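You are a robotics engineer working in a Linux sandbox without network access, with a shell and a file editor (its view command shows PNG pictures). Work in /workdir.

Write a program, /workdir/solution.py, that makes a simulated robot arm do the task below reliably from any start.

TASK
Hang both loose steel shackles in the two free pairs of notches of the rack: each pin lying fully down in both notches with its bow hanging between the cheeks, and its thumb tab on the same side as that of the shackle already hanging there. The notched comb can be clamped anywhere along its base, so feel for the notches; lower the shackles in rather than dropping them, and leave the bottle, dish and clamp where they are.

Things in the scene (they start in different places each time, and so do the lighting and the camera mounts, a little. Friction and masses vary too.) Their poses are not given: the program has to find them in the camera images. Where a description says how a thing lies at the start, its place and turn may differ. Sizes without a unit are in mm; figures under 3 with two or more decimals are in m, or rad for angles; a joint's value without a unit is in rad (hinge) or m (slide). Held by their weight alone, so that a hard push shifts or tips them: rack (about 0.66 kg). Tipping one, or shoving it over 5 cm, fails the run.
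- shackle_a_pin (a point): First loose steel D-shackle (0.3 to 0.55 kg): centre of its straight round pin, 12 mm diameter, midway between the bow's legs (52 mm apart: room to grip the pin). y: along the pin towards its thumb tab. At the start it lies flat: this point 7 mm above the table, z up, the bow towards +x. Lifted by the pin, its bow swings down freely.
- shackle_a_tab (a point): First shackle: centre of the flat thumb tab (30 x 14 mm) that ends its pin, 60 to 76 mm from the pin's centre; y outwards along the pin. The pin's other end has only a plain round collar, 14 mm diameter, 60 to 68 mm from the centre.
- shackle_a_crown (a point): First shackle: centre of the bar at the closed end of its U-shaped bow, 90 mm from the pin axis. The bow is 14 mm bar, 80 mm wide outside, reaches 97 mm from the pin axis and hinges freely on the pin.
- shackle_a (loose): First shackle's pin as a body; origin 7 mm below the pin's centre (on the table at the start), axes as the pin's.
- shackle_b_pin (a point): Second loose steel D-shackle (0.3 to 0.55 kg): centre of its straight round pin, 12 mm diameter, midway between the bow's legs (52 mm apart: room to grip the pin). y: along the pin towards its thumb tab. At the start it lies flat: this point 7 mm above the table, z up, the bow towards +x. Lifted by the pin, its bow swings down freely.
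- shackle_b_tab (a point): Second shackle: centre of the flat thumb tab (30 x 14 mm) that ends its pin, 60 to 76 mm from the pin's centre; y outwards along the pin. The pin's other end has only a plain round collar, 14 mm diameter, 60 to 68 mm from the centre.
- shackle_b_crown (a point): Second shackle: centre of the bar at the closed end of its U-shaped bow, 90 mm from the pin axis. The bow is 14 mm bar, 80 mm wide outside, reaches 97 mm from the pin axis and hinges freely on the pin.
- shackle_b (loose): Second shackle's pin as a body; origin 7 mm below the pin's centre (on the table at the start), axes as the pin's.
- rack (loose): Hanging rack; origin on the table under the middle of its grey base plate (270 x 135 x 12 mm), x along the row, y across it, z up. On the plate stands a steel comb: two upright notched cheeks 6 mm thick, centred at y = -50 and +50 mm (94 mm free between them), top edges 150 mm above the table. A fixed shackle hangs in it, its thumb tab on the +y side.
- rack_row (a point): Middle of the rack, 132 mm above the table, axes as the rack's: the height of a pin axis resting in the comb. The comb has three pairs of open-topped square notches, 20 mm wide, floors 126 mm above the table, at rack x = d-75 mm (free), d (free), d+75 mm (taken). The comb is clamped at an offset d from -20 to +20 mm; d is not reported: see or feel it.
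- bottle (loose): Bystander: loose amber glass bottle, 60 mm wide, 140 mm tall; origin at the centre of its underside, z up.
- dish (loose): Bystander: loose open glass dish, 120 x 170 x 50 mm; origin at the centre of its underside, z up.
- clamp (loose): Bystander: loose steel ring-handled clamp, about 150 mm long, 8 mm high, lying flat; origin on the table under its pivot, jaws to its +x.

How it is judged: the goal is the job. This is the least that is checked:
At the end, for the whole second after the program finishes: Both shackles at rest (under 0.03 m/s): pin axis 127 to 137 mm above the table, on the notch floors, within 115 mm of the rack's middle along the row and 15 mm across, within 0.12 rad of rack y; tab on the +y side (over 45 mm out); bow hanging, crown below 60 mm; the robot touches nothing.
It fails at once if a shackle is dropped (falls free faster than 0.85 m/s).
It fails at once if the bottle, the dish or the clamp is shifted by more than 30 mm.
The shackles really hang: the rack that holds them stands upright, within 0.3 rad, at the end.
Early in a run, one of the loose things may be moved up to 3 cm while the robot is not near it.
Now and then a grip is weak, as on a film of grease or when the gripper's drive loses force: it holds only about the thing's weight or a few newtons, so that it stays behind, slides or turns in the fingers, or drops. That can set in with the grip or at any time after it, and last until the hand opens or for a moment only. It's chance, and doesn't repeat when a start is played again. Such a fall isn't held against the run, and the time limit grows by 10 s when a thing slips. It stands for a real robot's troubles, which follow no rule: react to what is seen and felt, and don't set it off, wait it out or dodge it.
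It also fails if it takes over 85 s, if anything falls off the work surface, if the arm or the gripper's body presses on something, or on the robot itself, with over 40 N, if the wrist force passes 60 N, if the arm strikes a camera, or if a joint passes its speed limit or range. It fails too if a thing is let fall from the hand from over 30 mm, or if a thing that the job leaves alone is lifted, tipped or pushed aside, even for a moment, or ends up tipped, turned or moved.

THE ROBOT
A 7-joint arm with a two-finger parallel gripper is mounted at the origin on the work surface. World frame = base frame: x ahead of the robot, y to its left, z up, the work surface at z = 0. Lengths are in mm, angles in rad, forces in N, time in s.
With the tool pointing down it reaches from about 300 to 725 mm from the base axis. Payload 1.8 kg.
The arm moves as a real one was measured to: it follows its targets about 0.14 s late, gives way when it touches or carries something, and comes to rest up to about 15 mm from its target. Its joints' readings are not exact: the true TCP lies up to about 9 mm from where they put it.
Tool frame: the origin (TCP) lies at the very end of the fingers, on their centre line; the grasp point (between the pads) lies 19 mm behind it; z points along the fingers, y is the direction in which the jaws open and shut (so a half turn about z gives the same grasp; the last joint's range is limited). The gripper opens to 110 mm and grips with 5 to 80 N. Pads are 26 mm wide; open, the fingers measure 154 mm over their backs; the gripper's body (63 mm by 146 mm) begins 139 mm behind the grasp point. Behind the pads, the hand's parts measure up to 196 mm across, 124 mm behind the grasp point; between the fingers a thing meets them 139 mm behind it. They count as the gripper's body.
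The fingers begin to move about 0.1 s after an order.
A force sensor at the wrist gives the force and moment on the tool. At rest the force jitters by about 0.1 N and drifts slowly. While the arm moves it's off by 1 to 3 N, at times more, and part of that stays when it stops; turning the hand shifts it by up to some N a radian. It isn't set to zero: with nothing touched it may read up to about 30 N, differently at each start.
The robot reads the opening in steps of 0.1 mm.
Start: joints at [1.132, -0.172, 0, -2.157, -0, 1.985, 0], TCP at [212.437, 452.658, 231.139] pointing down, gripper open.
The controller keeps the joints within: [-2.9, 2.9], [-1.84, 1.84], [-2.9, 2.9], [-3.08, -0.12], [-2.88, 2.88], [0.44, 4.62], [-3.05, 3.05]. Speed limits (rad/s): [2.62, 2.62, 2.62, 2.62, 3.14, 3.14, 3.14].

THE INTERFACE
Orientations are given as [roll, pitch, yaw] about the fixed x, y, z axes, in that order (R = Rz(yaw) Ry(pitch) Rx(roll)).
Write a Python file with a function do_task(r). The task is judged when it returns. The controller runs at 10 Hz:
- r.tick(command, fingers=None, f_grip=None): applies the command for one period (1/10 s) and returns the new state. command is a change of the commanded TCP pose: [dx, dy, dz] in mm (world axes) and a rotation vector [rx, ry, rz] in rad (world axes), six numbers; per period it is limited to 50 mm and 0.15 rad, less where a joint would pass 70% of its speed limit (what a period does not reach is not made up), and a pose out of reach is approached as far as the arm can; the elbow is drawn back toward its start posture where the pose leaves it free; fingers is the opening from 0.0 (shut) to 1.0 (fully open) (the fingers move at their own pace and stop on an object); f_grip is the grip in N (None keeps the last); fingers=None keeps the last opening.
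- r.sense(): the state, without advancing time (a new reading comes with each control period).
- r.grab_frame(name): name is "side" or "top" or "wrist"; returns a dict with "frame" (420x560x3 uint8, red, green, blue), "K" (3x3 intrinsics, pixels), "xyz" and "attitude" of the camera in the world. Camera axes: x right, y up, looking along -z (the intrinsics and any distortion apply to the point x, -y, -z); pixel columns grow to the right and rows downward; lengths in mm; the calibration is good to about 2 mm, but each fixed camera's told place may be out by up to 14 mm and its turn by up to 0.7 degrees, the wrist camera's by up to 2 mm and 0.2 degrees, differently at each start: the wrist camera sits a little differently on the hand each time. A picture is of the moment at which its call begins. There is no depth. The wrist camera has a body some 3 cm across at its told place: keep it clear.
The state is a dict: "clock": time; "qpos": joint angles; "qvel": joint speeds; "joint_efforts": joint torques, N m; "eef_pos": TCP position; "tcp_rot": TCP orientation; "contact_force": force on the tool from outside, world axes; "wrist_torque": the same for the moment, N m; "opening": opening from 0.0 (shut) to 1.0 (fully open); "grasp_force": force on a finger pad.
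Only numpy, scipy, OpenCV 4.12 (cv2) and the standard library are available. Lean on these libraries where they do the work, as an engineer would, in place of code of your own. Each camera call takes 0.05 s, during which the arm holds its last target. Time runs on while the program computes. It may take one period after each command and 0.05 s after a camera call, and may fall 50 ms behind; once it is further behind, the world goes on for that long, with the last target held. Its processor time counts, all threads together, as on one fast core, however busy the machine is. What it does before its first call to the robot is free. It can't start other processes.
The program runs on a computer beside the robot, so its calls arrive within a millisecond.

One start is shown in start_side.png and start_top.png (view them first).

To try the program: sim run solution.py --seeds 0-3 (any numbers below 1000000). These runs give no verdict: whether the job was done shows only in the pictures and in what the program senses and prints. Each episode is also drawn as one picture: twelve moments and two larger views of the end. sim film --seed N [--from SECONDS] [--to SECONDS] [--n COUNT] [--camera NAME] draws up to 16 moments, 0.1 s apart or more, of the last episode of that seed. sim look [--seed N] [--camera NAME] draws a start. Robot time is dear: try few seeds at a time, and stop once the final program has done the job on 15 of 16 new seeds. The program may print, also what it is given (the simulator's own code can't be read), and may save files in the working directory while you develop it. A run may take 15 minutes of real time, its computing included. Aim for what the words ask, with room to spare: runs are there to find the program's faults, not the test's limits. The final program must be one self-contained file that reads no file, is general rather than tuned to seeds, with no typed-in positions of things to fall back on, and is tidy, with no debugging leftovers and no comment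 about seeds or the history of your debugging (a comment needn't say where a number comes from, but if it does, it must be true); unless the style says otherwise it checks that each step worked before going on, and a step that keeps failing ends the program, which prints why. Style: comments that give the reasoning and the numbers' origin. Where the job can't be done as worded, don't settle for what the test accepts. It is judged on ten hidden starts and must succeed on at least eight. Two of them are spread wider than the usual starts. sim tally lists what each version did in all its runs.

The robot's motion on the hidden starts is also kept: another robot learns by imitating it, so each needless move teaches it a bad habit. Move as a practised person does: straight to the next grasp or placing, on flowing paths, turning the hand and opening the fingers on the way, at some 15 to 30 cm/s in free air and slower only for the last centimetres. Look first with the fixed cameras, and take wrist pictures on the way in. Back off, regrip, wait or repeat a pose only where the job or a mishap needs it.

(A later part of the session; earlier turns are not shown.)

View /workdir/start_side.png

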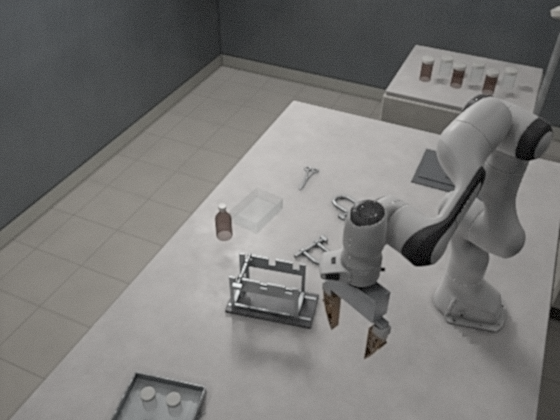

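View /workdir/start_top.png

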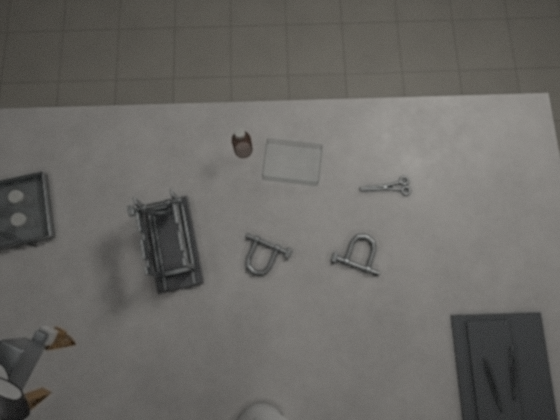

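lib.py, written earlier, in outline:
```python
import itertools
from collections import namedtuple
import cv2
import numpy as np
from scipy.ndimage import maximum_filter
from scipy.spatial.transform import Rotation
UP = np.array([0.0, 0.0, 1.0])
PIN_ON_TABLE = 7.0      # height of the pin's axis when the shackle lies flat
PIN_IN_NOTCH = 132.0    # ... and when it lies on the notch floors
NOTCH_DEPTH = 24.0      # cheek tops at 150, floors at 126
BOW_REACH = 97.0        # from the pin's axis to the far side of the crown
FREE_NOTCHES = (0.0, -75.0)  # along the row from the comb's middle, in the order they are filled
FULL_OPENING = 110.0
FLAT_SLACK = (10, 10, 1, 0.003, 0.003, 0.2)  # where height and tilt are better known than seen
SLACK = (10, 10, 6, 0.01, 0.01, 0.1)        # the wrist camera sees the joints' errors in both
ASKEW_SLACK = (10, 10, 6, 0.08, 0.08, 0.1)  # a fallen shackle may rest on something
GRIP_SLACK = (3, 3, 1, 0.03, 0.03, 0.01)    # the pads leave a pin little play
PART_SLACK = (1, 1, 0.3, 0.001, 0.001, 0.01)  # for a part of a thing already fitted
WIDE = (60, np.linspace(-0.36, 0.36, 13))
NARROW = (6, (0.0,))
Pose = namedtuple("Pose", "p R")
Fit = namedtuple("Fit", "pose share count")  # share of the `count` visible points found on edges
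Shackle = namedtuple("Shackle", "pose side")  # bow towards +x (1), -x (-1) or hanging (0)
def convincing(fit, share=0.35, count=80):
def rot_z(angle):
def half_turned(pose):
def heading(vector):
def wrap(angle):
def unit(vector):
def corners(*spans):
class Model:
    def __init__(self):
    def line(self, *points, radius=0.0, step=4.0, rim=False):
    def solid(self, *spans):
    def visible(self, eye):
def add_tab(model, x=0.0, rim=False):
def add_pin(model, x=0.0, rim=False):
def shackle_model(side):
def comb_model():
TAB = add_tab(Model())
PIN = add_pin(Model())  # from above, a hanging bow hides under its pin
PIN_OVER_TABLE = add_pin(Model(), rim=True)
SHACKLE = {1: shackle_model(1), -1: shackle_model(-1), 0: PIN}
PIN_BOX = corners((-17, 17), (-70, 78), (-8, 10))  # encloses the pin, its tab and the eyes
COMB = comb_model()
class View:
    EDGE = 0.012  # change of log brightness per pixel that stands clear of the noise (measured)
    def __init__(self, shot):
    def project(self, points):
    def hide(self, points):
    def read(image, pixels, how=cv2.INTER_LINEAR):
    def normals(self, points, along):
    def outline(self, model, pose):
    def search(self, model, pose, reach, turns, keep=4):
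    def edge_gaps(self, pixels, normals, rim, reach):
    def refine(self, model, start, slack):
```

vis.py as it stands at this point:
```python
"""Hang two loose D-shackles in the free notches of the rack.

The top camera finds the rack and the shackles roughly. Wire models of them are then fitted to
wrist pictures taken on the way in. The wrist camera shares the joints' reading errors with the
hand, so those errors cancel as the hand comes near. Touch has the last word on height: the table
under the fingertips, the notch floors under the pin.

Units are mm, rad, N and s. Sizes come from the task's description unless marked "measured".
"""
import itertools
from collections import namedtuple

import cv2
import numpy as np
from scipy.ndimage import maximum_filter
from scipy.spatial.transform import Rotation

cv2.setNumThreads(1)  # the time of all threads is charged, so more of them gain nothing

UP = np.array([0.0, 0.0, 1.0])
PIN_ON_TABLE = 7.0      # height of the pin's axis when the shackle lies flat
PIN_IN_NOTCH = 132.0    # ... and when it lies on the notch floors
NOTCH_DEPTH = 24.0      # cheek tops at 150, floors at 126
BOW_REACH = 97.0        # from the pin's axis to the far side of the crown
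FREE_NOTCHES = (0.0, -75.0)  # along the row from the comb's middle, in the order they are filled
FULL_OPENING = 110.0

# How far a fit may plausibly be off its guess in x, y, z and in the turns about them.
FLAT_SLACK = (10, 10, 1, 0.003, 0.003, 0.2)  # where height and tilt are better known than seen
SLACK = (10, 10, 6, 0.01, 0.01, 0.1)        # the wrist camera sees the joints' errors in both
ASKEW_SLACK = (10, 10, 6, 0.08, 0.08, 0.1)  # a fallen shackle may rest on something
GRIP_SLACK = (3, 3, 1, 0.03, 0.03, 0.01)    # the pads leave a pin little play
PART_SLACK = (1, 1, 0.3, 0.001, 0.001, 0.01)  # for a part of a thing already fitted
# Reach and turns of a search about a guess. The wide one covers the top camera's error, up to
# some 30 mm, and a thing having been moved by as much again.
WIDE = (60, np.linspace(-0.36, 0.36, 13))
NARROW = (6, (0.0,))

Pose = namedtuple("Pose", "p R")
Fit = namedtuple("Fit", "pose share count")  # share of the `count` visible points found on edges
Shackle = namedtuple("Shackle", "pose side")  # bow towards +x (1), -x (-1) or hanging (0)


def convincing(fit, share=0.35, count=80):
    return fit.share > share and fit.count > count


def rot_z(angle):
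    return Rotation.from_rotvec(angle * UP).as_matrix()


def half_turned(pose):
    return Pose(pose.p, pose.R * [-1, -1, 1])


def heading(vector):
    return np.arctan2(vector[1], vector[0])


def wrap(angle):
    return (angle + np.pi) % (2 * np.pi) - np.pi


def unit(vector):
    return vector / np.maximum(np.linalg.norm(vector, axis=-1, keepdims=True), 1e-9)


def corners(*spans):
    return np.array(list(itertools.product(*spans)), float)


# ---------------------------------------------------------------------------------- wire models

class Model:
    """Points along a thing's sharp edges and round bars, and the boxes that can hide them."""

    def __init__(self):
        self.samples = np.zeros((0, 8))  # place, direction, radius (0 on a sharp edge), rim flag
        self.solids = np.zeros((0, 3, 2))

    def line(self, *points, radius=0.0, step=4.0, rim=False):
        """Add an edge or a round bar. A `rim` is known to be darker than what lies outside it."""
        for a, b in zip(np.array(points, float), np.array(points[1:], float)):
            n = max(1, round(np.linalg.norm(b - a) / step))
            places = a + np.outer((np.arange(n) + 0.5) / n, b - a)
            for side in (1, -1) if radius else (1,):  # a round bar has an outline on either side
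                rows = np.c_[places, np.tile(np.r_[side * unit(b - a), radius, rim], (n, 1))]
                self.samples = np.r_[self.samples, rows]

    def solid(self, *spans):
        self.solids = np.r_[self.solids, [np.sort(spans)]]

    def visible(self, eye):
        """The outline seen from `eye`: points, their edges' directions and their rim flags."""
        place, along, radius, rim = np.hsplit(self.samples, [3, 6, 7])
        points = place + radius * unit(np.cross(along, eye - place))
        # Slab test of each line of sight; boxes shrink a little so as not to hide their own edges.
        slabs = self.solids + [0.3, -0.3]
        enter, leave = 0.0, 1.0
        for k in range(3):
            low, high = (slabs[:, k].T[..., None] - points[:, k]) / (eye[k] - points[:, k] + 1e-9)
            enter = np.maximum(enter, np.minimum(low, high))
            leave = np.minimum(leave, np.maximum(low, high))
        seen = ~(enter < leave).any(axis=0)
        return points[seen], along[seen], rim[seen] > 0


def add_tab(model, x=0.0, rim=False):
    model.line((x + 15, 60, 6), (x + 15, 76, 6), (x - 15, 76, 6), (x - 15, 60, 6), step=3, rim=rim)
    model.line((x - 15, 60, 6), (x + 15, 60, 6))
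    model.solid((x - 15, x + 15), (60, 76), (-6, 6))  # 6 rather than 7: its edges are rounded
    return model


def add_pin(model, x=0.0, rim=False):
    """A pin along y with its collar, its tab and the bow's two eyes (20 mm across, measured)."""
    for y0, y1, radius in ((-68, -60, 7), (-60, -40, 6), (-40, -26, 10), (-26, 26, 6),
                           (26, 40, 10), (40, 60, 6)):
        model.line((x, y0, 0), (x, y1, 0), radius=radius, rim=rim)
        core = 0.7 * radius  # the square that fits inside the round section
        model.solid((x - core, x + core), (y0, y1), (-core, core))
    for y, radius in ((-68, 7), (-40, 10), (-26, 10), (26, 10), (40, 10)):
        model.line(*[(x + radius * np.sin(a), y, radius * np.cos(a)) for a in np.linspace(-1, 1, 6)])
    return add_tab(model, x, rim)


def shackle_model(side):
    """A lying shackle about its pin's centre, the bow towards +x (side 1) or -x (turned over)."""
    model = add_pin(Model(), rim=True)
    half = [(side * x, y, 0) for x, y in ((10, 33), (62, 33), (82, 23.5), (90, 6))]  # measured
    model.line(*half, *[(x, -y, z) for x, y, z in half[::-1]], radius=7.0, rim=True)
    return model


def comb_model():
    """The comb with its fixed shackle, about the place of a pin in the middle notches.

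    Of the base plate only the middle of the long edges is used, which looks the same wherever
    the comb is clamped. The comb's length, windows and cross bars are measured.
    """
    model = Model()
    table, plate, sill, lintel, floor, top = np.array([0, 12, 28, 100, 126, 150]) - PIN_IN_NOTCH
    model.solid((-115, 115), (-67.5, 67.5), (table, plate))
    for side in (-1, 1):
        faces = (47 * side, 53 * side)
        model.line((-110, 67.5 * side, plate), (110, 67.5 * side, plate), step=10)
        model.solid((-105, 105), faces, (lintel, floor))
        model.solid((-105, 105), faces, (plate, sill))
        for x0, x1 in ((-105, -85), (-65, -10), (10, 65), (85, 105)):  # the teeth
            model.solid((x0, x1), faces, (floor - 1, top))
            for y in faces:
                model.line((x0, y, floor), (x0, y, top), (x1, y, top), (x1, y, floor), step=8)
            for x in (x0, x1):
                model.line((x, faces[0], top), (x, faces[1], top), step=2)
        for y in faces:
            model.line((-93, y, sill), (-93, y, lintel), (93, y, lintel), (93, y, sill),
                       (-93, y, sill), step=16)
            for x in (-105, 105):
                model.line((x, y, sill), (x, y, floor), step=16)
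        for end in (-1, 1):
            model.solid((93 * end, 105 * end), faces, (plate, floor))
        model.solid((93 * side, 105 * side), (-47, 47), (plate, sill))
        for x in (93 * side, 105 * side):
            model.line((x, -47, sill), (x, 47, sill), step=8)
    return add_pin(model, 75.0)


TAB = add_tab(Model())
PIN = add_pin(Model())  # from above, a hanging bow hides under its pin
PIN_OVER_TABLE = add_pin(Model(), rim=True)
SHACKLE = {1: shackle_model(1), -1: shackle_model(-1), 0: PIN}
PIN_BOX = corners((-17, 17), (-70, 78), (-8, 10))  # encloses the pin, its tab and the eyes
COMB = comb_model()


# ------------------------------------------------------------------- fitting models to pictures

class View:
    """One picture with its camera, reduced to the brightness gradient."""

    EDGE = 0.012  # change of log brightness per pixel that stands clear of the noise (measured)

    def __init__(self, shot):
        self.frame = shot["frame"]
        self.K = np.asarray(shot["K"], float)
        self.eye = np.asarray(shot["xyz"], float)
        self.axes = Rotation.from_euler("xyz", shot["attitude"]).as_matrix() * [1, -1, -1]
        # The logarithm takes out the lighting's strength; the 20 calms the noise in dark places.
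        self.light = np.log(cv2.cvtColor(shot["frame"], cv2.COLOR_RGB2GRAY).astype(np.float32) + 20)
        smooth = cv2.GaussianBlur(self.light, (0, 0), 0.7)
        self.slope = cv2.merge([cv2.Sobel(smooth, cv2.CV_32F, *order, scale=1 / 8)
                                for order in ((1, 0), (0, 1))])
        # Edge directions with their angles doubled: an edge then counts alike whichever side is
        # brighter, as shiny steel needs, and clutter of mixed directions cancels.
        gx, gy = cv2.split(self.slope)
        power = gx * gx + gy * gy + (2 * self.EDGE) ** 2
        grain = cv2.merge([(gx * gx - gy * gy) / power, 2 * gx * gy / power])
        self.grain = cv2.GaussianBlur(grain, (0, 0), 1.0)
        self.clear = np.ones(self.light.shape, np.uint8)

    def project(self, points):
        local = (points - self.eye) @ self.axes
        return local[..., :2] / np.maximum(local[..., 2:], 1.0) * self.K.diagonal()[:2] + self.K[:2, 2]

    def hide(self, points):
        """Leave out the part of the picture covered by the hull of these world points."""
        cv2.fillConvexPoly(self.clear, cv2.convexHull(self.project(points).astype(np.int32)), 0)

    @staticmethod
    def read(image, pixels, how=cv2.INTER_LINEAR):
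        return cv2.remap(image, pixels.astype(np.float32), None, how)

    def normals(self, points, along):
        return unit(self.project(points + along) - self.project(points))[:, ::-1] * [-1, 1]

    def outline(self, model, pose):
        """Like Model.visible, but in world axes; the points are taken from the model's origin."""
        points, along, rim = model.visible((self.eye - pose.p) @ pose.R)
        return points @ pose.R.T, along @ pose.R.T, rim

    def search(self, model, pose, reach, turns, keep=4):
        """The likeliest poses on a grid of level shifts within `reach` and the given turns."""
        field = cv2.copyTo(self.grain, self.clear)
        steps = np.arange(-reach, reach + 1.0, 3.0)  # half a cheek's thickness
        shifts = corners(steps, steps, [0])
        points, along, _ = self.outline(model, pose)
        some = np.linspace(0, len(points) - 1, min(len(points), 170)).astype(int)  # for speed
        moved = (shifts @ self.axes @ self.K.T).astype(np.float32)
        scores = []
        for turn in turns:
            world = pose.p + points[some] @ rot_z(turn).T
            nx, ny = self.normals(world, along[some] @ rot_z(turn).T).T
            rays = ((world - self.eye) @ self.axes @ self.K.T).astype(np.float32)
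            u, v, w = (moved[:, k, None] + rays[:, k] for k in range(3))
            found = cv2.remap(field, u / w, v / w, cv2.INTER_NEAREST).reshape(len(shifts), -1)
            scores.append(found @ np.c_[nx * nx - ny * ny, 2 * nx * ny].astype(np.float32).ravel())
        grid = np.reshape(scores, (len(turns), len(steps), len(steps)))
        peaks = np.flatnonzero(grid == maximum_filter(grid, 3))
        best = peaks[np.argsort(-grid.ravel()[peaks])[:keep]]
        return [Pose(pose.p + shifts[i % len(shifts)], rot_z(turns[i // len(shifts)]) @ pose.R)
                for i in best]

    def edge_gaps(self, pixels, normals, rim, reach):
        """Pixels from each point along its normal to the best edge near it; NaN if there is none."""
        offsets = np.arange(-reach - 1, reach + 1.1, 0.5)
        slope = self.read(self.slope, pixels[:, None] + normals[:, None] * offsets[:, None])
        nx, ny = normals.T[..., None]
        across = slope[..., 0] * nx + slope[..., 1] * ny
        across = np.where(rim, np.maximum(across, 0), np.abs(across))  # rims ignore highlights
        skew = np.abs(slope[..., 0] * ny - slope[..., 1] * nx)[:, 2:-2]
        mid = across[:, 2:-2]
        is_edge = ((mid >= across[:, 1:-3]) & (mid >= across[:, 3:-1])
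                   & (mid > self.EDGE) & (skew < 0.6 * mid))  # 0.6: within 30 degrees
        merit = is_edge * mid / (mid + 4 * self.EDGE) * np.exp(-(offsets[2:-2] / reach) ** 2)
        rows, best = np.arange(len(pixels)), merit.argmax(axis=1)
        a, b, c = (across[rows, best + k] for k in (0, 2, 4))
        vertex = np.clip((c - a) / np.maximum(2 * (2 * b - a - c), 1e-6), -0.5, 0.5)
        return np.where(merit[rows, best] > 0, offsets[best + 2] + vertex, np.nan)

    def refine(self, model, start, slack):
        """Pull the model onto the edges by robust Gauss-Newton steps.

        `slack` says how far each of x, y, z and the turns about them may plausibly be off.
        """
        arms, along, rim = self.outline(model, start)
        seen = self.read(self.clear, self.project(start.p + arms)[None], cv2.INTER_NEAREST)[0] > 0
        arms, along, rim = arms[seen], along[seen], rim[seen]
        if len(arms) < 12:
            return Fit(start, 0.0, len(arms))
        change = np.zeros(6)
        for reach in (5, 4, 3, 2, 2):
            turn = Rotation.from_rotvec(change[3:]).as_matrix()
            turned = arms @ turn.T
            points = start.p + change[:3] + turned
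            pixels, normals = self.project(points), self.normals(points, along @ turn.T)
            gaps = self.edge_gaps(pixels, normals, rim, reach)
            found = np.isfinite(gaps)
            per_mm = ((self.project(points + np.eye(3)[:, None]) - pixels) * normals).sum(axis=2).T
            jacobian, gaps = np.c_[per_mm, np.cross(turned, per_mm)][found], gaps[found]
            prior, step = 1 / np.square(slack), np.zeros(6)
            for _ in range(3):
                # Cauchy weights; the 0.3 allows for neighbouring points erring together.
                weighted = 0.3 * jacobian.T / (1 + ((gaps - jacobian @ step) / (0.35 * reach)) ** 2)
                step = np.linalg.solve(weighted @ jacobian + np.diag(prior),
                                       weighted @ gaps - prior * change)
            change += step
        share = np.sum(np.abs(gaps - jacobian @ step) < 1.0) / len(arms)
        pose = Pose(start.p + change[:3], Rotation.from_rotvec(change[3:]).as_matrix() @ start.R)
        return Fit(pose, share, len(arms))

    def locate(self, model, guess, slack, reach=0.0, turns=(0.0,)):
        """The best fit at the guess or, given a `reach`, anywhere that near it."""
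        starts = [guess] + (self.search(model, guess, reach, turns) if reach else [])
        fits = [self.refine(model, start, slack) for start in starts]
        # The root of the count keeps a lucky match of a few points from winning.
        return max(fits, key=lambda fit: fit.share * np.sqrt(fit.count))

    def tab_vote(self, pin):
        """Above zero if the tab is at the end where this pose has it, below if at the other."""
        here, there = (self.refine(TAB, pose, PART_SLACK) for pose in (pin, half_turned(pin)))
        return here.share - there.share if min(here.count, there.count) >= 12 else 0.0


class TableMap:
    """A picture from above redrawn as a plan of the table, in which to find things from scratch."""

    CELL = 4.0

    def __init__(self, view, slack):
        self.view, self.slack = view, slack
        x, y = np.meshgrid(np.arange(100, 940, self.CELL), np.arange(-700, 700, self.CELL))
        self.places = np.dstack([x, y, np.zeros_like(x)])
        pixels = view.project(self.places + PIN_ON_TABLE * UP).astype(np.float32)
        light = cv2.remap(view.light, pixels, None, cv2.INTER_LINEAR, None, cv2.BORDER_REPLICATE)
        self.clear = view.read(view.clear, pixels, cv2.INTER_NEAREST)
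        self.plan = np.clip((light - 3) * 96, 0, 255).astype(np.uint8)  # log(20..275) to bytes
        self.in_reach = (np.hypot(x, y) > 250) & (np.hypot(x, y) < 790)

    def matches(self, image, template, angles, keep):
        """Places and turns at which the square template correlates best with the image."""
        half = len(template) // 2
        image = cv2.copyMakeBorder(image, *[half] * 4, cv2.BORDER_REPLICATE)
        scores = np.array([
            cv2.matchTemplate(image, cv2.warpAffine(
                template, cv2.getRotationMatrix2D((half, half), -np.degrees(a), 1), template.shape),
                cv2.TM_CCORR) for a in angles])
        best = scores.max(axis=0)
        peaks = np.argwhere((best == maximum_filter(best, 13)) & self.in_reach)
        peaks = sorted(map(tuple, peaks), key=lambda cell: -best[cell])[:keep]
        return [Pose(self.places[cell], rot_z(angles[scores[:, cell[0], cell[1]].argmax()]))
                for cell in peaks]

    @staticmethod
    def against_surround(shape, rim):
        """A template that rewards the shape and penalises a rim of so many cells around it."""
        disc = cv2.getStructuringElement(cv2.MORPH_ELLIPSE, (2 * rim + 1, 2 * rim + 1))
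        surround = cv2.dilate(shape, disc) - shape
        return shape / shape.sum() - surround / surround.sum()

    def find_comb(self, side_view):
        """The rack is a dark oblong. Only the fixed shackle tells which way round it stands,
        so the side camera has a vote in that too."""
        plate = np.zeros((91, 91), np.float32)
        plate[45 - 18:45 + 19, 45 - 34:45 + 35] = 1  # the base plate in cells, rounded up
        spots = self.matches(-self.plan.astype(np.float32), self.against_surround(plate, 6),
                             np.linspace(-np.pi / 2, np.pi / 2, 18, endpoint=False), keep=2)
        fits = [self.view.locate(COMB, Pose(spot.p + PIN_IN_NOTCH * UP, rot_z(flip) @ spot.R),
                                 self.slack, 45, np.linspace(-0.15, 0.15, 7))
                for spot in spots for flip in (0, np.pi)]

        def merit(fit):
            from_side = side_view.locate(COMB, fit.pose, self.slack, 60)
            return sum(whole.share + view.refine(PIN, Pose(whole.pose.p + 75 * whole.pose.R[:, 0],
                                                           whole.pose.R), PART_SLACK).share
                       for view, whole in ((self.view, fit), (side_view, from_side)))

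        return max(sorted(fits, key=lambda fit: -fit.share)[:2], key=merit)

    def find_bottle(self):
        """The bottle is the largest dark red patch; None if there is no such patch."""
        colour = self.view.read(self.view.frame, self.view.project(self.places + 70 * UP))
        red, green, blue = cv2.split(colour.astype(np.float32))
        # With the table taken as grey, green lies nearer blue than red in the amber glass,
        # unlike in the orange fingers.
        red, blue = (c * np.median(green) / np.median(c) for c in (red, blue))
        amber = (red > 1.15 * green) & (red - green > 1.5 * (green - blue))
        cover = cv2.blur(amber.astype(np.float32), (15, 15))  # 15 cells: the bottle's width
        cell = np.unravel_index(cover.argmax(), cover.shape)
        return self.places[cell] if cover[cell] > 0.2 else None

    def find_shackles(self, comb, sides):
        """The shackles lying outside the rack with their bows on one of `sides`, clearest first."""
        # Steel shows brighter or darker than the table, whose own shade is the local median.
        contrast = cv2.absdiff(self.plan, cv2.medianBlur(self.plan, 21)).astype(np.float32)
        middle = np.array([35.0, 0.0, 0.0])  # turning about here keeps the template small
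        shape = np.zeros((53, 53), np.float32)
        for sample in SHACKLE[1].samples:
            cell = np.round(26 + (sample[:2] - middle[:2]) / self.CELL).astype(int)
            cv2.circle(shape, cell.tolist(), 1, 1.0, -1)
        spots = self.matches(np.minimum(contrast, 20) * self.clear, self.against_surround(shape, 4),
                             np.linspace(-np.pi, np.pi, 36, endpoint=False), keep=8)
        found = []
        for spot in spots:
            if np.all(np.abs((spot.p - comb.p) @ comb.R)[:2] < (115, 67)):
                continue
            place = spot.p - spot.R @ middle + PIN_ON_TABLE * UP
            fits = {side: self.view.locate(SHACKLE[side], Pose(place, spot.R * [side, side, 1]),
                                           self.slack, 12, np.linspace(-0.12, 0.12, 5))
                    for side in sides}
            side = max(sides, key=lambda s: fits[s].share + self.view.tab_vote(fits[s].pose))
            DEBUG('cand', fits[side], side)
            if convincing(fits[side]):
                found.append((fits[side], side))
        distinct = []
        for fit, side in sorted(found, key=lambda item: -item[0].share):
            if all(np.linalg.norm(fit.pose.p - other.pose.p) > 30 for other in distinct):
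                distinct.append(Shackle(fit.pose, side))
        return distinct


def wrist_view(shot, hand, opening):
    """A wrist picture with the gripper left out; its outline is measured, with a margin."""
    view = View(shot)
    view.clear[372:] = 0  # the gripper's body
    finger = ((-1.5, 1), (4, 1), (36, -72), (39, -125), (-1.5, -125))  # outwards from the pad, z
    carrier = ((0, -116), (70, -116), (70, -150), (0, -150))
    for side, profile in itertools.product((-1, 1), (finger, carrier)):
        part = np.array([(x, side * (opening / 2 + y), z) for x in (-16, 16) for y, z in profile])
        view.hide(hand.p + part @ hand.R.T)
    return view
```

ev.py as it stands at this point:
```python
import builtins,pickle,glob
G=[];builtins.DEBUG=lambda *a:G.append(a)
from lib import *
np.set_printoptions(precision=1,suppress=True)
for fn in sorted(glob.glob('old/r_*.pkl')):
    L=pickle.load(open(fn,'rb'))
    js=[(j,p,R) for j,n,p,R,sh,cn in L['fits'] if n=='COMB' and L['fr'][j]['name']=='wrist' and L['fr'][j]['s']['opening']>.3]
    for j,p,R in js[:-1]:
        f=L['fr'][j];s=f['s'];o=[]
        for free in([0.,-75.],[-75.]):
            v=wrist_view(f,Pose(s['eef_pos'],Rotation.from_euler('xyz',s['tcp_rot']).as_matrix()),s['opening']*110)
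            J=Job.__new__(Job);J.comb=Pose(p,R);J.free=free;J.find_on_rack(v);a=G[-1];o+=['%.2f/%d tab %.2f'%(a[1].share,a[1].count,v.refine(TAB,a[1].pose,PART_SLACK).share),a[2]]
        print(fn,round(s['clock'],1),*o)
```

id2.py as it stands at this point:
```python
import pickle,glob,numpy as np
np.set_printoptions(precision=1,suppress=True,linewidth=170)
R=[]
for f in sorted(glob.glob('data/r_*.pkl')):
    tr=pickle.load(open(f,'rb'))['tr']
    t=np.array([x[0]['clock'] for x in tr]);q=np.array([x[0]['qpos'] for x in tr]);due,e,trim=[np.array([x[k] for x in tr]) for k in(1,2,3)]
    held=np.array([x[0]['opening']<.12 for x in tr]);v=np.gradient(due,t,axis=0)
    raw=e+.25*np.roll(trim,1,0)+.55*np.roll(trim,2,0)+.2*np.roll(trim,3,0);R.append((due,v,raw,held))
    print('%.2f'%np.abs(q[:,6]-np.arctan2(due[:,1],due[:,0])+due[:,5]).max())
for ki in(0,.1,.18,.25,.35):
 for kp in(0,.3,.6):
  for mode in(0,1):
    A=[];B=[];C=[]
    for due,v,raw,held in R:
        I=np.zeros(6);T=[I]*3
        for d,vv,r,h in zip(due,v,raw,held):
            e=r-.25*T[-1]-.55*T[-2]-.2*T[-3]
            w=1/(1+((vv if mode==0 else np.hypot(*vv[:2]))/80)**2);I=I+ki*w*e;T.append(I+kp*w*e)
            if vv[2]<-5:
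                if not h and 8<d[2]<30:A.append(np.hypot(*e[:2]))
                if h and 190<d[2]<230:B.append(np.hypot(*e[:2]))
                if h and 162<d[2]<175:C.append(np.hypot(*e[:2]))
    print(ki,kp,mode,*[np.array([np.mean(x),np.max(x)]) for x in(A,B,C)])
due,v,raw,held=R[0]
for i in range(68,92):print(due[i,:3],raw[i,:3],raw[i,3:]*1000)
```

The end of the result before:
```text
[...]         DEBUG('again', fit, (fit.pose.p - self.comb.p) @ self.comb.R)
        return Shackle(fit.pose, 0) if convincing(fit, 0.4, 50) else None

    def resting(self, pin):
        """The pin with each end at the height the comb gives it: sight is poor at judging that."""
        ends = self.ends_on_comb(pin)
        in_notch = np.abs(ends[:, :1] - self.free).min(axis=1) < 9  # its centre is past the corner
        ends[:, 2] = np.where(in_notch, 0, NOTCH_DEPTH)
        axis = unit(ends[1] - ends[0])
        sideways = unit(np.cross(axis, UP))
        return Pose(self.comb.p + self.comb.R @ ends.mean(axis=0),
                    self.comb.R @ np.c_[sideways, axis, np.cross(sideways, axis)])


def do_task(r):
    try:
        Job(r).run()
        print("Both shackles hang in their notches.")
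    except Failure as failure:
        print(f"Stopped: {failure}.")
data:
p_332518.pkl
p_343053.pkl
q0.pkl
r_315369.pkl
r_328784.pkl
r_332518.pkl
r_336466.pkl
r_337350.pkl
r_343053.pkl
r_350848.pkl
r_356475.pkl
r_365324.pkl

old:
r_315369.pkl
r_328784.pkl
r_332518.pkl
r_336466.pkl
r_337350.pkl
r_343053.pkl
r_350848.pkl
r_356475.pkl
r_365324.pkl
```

```bash
cd /workdir; python3 - <<'E'
def rep(a,b):
    global s
    assert a in s,a
    s=s.replace(a,b)
s=open('vis.py').read()
a=s.index("def add_tab");b=s.index("def comb_model")
s=s[:a]+'''def add_tab(model, x, roll, rim):
    """The thumb tab, rolled about the pin. With its rounded edges it shows as 30 x 12 (measured)."""
    section = corners((-15, 15), (0,), (-6, 6)) @ Rotation.from_rotvec([0, roll, 0]).as_matrix()
    # From above, its outline runs from the right corner over the highest ones to the left corner.
    right, left = (max(section, key=lambda c: way * c[0] + 0.01 * c[2]) for way in (1, -1))
    ridge = [c for c in section if c[2] > 0 and left[0] + 1 < c[0] < right[0] - 1]
    inner, outer = (np.array([right, *ridge, left]) + (x, y, 0) for y in (60, 76))
    model.line(inner[0], *outer, inner[-1], step=3, rim=rim)
    model.line(*inner, step=3)


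def add_pin(model, x=0.0, roll=0.0, rim=False):
    """A pin along y with its collar, its tab and the bow's two eyes (20 mm across, measured)."""
    for y0, y1, radius in ((-68, -60, 7), (-60, -40, 6), (-40, -26, 10), (-26, 26, 6),
                           (26, 40, 10), (40, 60, 6)):
        model.line((x, y0, 0), (x, y1, 0), radius=radius, rim=rim)
        core = 0.7 * radius  # the square that fits inside the round section
        model.solid((x - core, x + core), (y0, y1), (-core, core))
    for y, radius in ((-68, 7), (-40, 10), (-26, 10), (26, 10), (40, 10)):
        model.line(*[(x + radius * np.sin(a), y, radius * np.cos(a)) for a in np.linspace(-1, 1, 6)])
    add_tab(model, x, roll, rim)
    return model


@functools.cache
def shackle_model(side, roll=0.0, rim=True):
    """A shackle about its pin's centre. From above, a hanging bow (side 0) hides under the pin."""
    model = add_pin(Model(), roll=roll, rim=rim)
    if side:
        half = [(side * x, y, 0) for x, y in ((10, 33), (62, 33), (82, 23.5), (90, 6))]  # measured
        model.line(*half, *[(x, -y, z) for x, y, z in half[::-1]], radius=7.0, rim=rim)
    return model


'''+s[b:]
rep("import itertools","import functools\nimport itertools")
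rep("TAB = add_tab(Model())\n","")
open('vis.py','w').write(s)
E
cat vis.py mot.py > lib.py; cat > ev.py <<'E'
import builtins,pickle,glob
builtins.DEBUG=lambda *a:0
from lib import *
np.set_printoptions(precision=2,suppress=True,linewidth=200)
rows=[];done=set()
for fn in sorted(glob.glob('old/r_*.pkl')+glob.glob('data/r_*.pkl')):
    L=pickle.load(open(fn,'rb'));prev=1
    for f in L['fr']:
        s=f['s']
        if f['name']!='wrist':continue
        if s['opening']<.12 and prev>.12 and (fn[-10:],s['clock']) not in done:
            done.add((fn[-10:],s['clock']))
            h=Pose(s['eef_pos'],Rotation.from_euler('xyz',s['tcp_rot']).as_matrix());v=wrist_view(f,h,s['opening']*110)
            # rectified strip
            X,Y=np.meshgrid(np.arange(14,100,.5),np.arange(-26,26.1,.5),indexing='ij')
            im=v.read(f['frame'],v.project(h.p+np.dstack([X,Y,-7+0*X])@h.R.T))[::-1,:,::-1]
            o=[]
            for tab,roll in[(-1,0),(1,0),(1,np.pi/4),(1,np.pi/2),(1,3*np.pi/4)]:
                R=h.R@np.array([[0,tab,0],[tab,0,0],[0,0,-1]])
                ft=max((v.refine(shackle_model(0,roll),Pose(h.p+h.R@[x,0,-7],R),GRIP_SLACK) for x in(0,-4,4,-8,8)),key=lambda f:f.share)
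                o.append('%.2f@%.0f'%(ft.share,((ft.pose.p-h.p)@h.R)[0]))
            print(len(rows),fn,round(s['clock'],1),round(s['eef_pos'][2]),*o)
            im=cv2.resize(im,None,fx=1.6,fy=1.6);cv2.putText(im,str(len(rows)),(2,16),0,.6,(255,0,0),2);rows.append(im)
        prev=s['opening']
while len(rows)%11:rows.append(rows[0]*0)
cv2.imwrite('m.png',np.vstack([np.hstack(rows[i:i+11]) for i in range(0,len(rows),11)]))
E
python3 ev.py
```

View /workdir/m.png

```text
0 data/r_315369.pkl 6.7 137 0.49@6 0.39@-0 0.44@-0 0.41@-1 0.47@-0
1 data/r_315369.pkl 16.6 135 0.56@-7 0.34@-4 0.31@-4 0.42@-7 0.31@-4
2 data/r_328784.pkl 5.8 153 0.77@-3 0.41@-5 0.35@-2 0.56@-2 0.38@-2
3 data/r_328784.pkl 15.5 184 0.45@-1 0.35@-1 0.38@-1 0.38@-3 0.35@-9
4 data/r_328784.pkl 23.2 131 0.80@-1 0.43@-3 0.39@-0 0.57@-3 0.39@-0
5 data/r_328784.pkl 28.5 131 0.65@-3 0.36@-5 0.32@-8 0.50@-5 0.33@-3
6 data/r_332518.pkl 5.7 150 0.80@5 0.44@4 0.37@5 0.54@3 0.38@5
7 data/r_332518.pkl 13.8 135 0.60@-2 0.51@1 0.51@1 0.51@1 0.44@1
8 data/r_332518.pkl 26.4 150 0.58@-1 0.63@-0 0.63@-0 0.57@-1 0.66@-1
9 data/r_336466.pkl 5.6 148 0.54@-5 0.64@-4 0.67@-4 0.53@-3 0.67@-4
10 data/r_336466.pkl 14.0 132 0.69@-1 0.34@-3 0.30@-0 0.48@-3 0.32@-0
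11 data/r_337350.pkl 6.4 149 0.58@2 0.64@0 0.60@0 0.58@-0 0.64@0
12 data/r_337350.pkl 15.8 131 0.82@-0 0.43@1 0.40@-0 0.58@2 0.36@1
13 data/r_343053.pkl 6.7 85 0.60@0 0.72@-0 0.75@-0 0.58@0 0.71@-0
14 data/r_343053.pkl 16.7 86 0.54@-6 0.69@0 0.63@0 0.60@-1 0.69@-0
15 data/r_350848.pkl 6.2 149 0.80@8 0.39@9 0.35@8 0.58@6 0.36@8
16 data/r_350848.pkl 16.7 130 0.77@-3 0.39@-2 0.40@-2 0.54@-4 0.37@-2
17 data/r_356475.pkl 6.5 129 0.63@0 0.73@-1 0.67@-1 0.62@-2 0.70@-1
18 data/r_356475.pkl 18.6 152 0.76@-1 0.41@-1 0.36@-4 0.53@-4 0.37@-1
19 data/r_365324.pkl 6.8 152 0.71@1 0.39@2 0.33@2 0.49@2 0.35@2
20 data/r_365324.pkl 16.9 150 0.65@0 0.43@1 0.36@1 0.53@1 0.39@1
21 old/r_315369.pkl 6.6 131 0.55@0 0.67@1 0.62@2 0.61@1 0.66@1
22 old/r_315369.pkl 15.0 132 0.65@-1 0.72@1 0.67@1 0.51@1 0.67@1
23 old/r_315369.pkl 24.3 152 0.69@-1 0.33@-2 0.32@0 0.45@-2 0.32@1
24 old/r_328784.pkl 11.2 133 0.75@0 0.41@1 0.38@1 0.54@1 0.38@1
25 old/r_328784.pkl 26.7 131 0.76@-2 0.44@-1 0.35@-1 0.54@-1 0.41@-1
26 old/r_332518.pkl 5.8 131 0.82@1 0.42@0 0.37@0 0.55@0 0.39@0
27 old/r_332518.pkl 17.0 151 0.78@-2 0.35@-2 0.36@-2 0.49@-1 0.32@-4
28 old/r_356475.pkl 6.5 129 0.58@-3 0.77@-1 0.70@-1 0.60@-2 0.73@-1
29 old/r_356475.pkl 16.7 133 0.75@-1 0.39@-3 0.35@-3 0.52@-3 0.35@-3
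```

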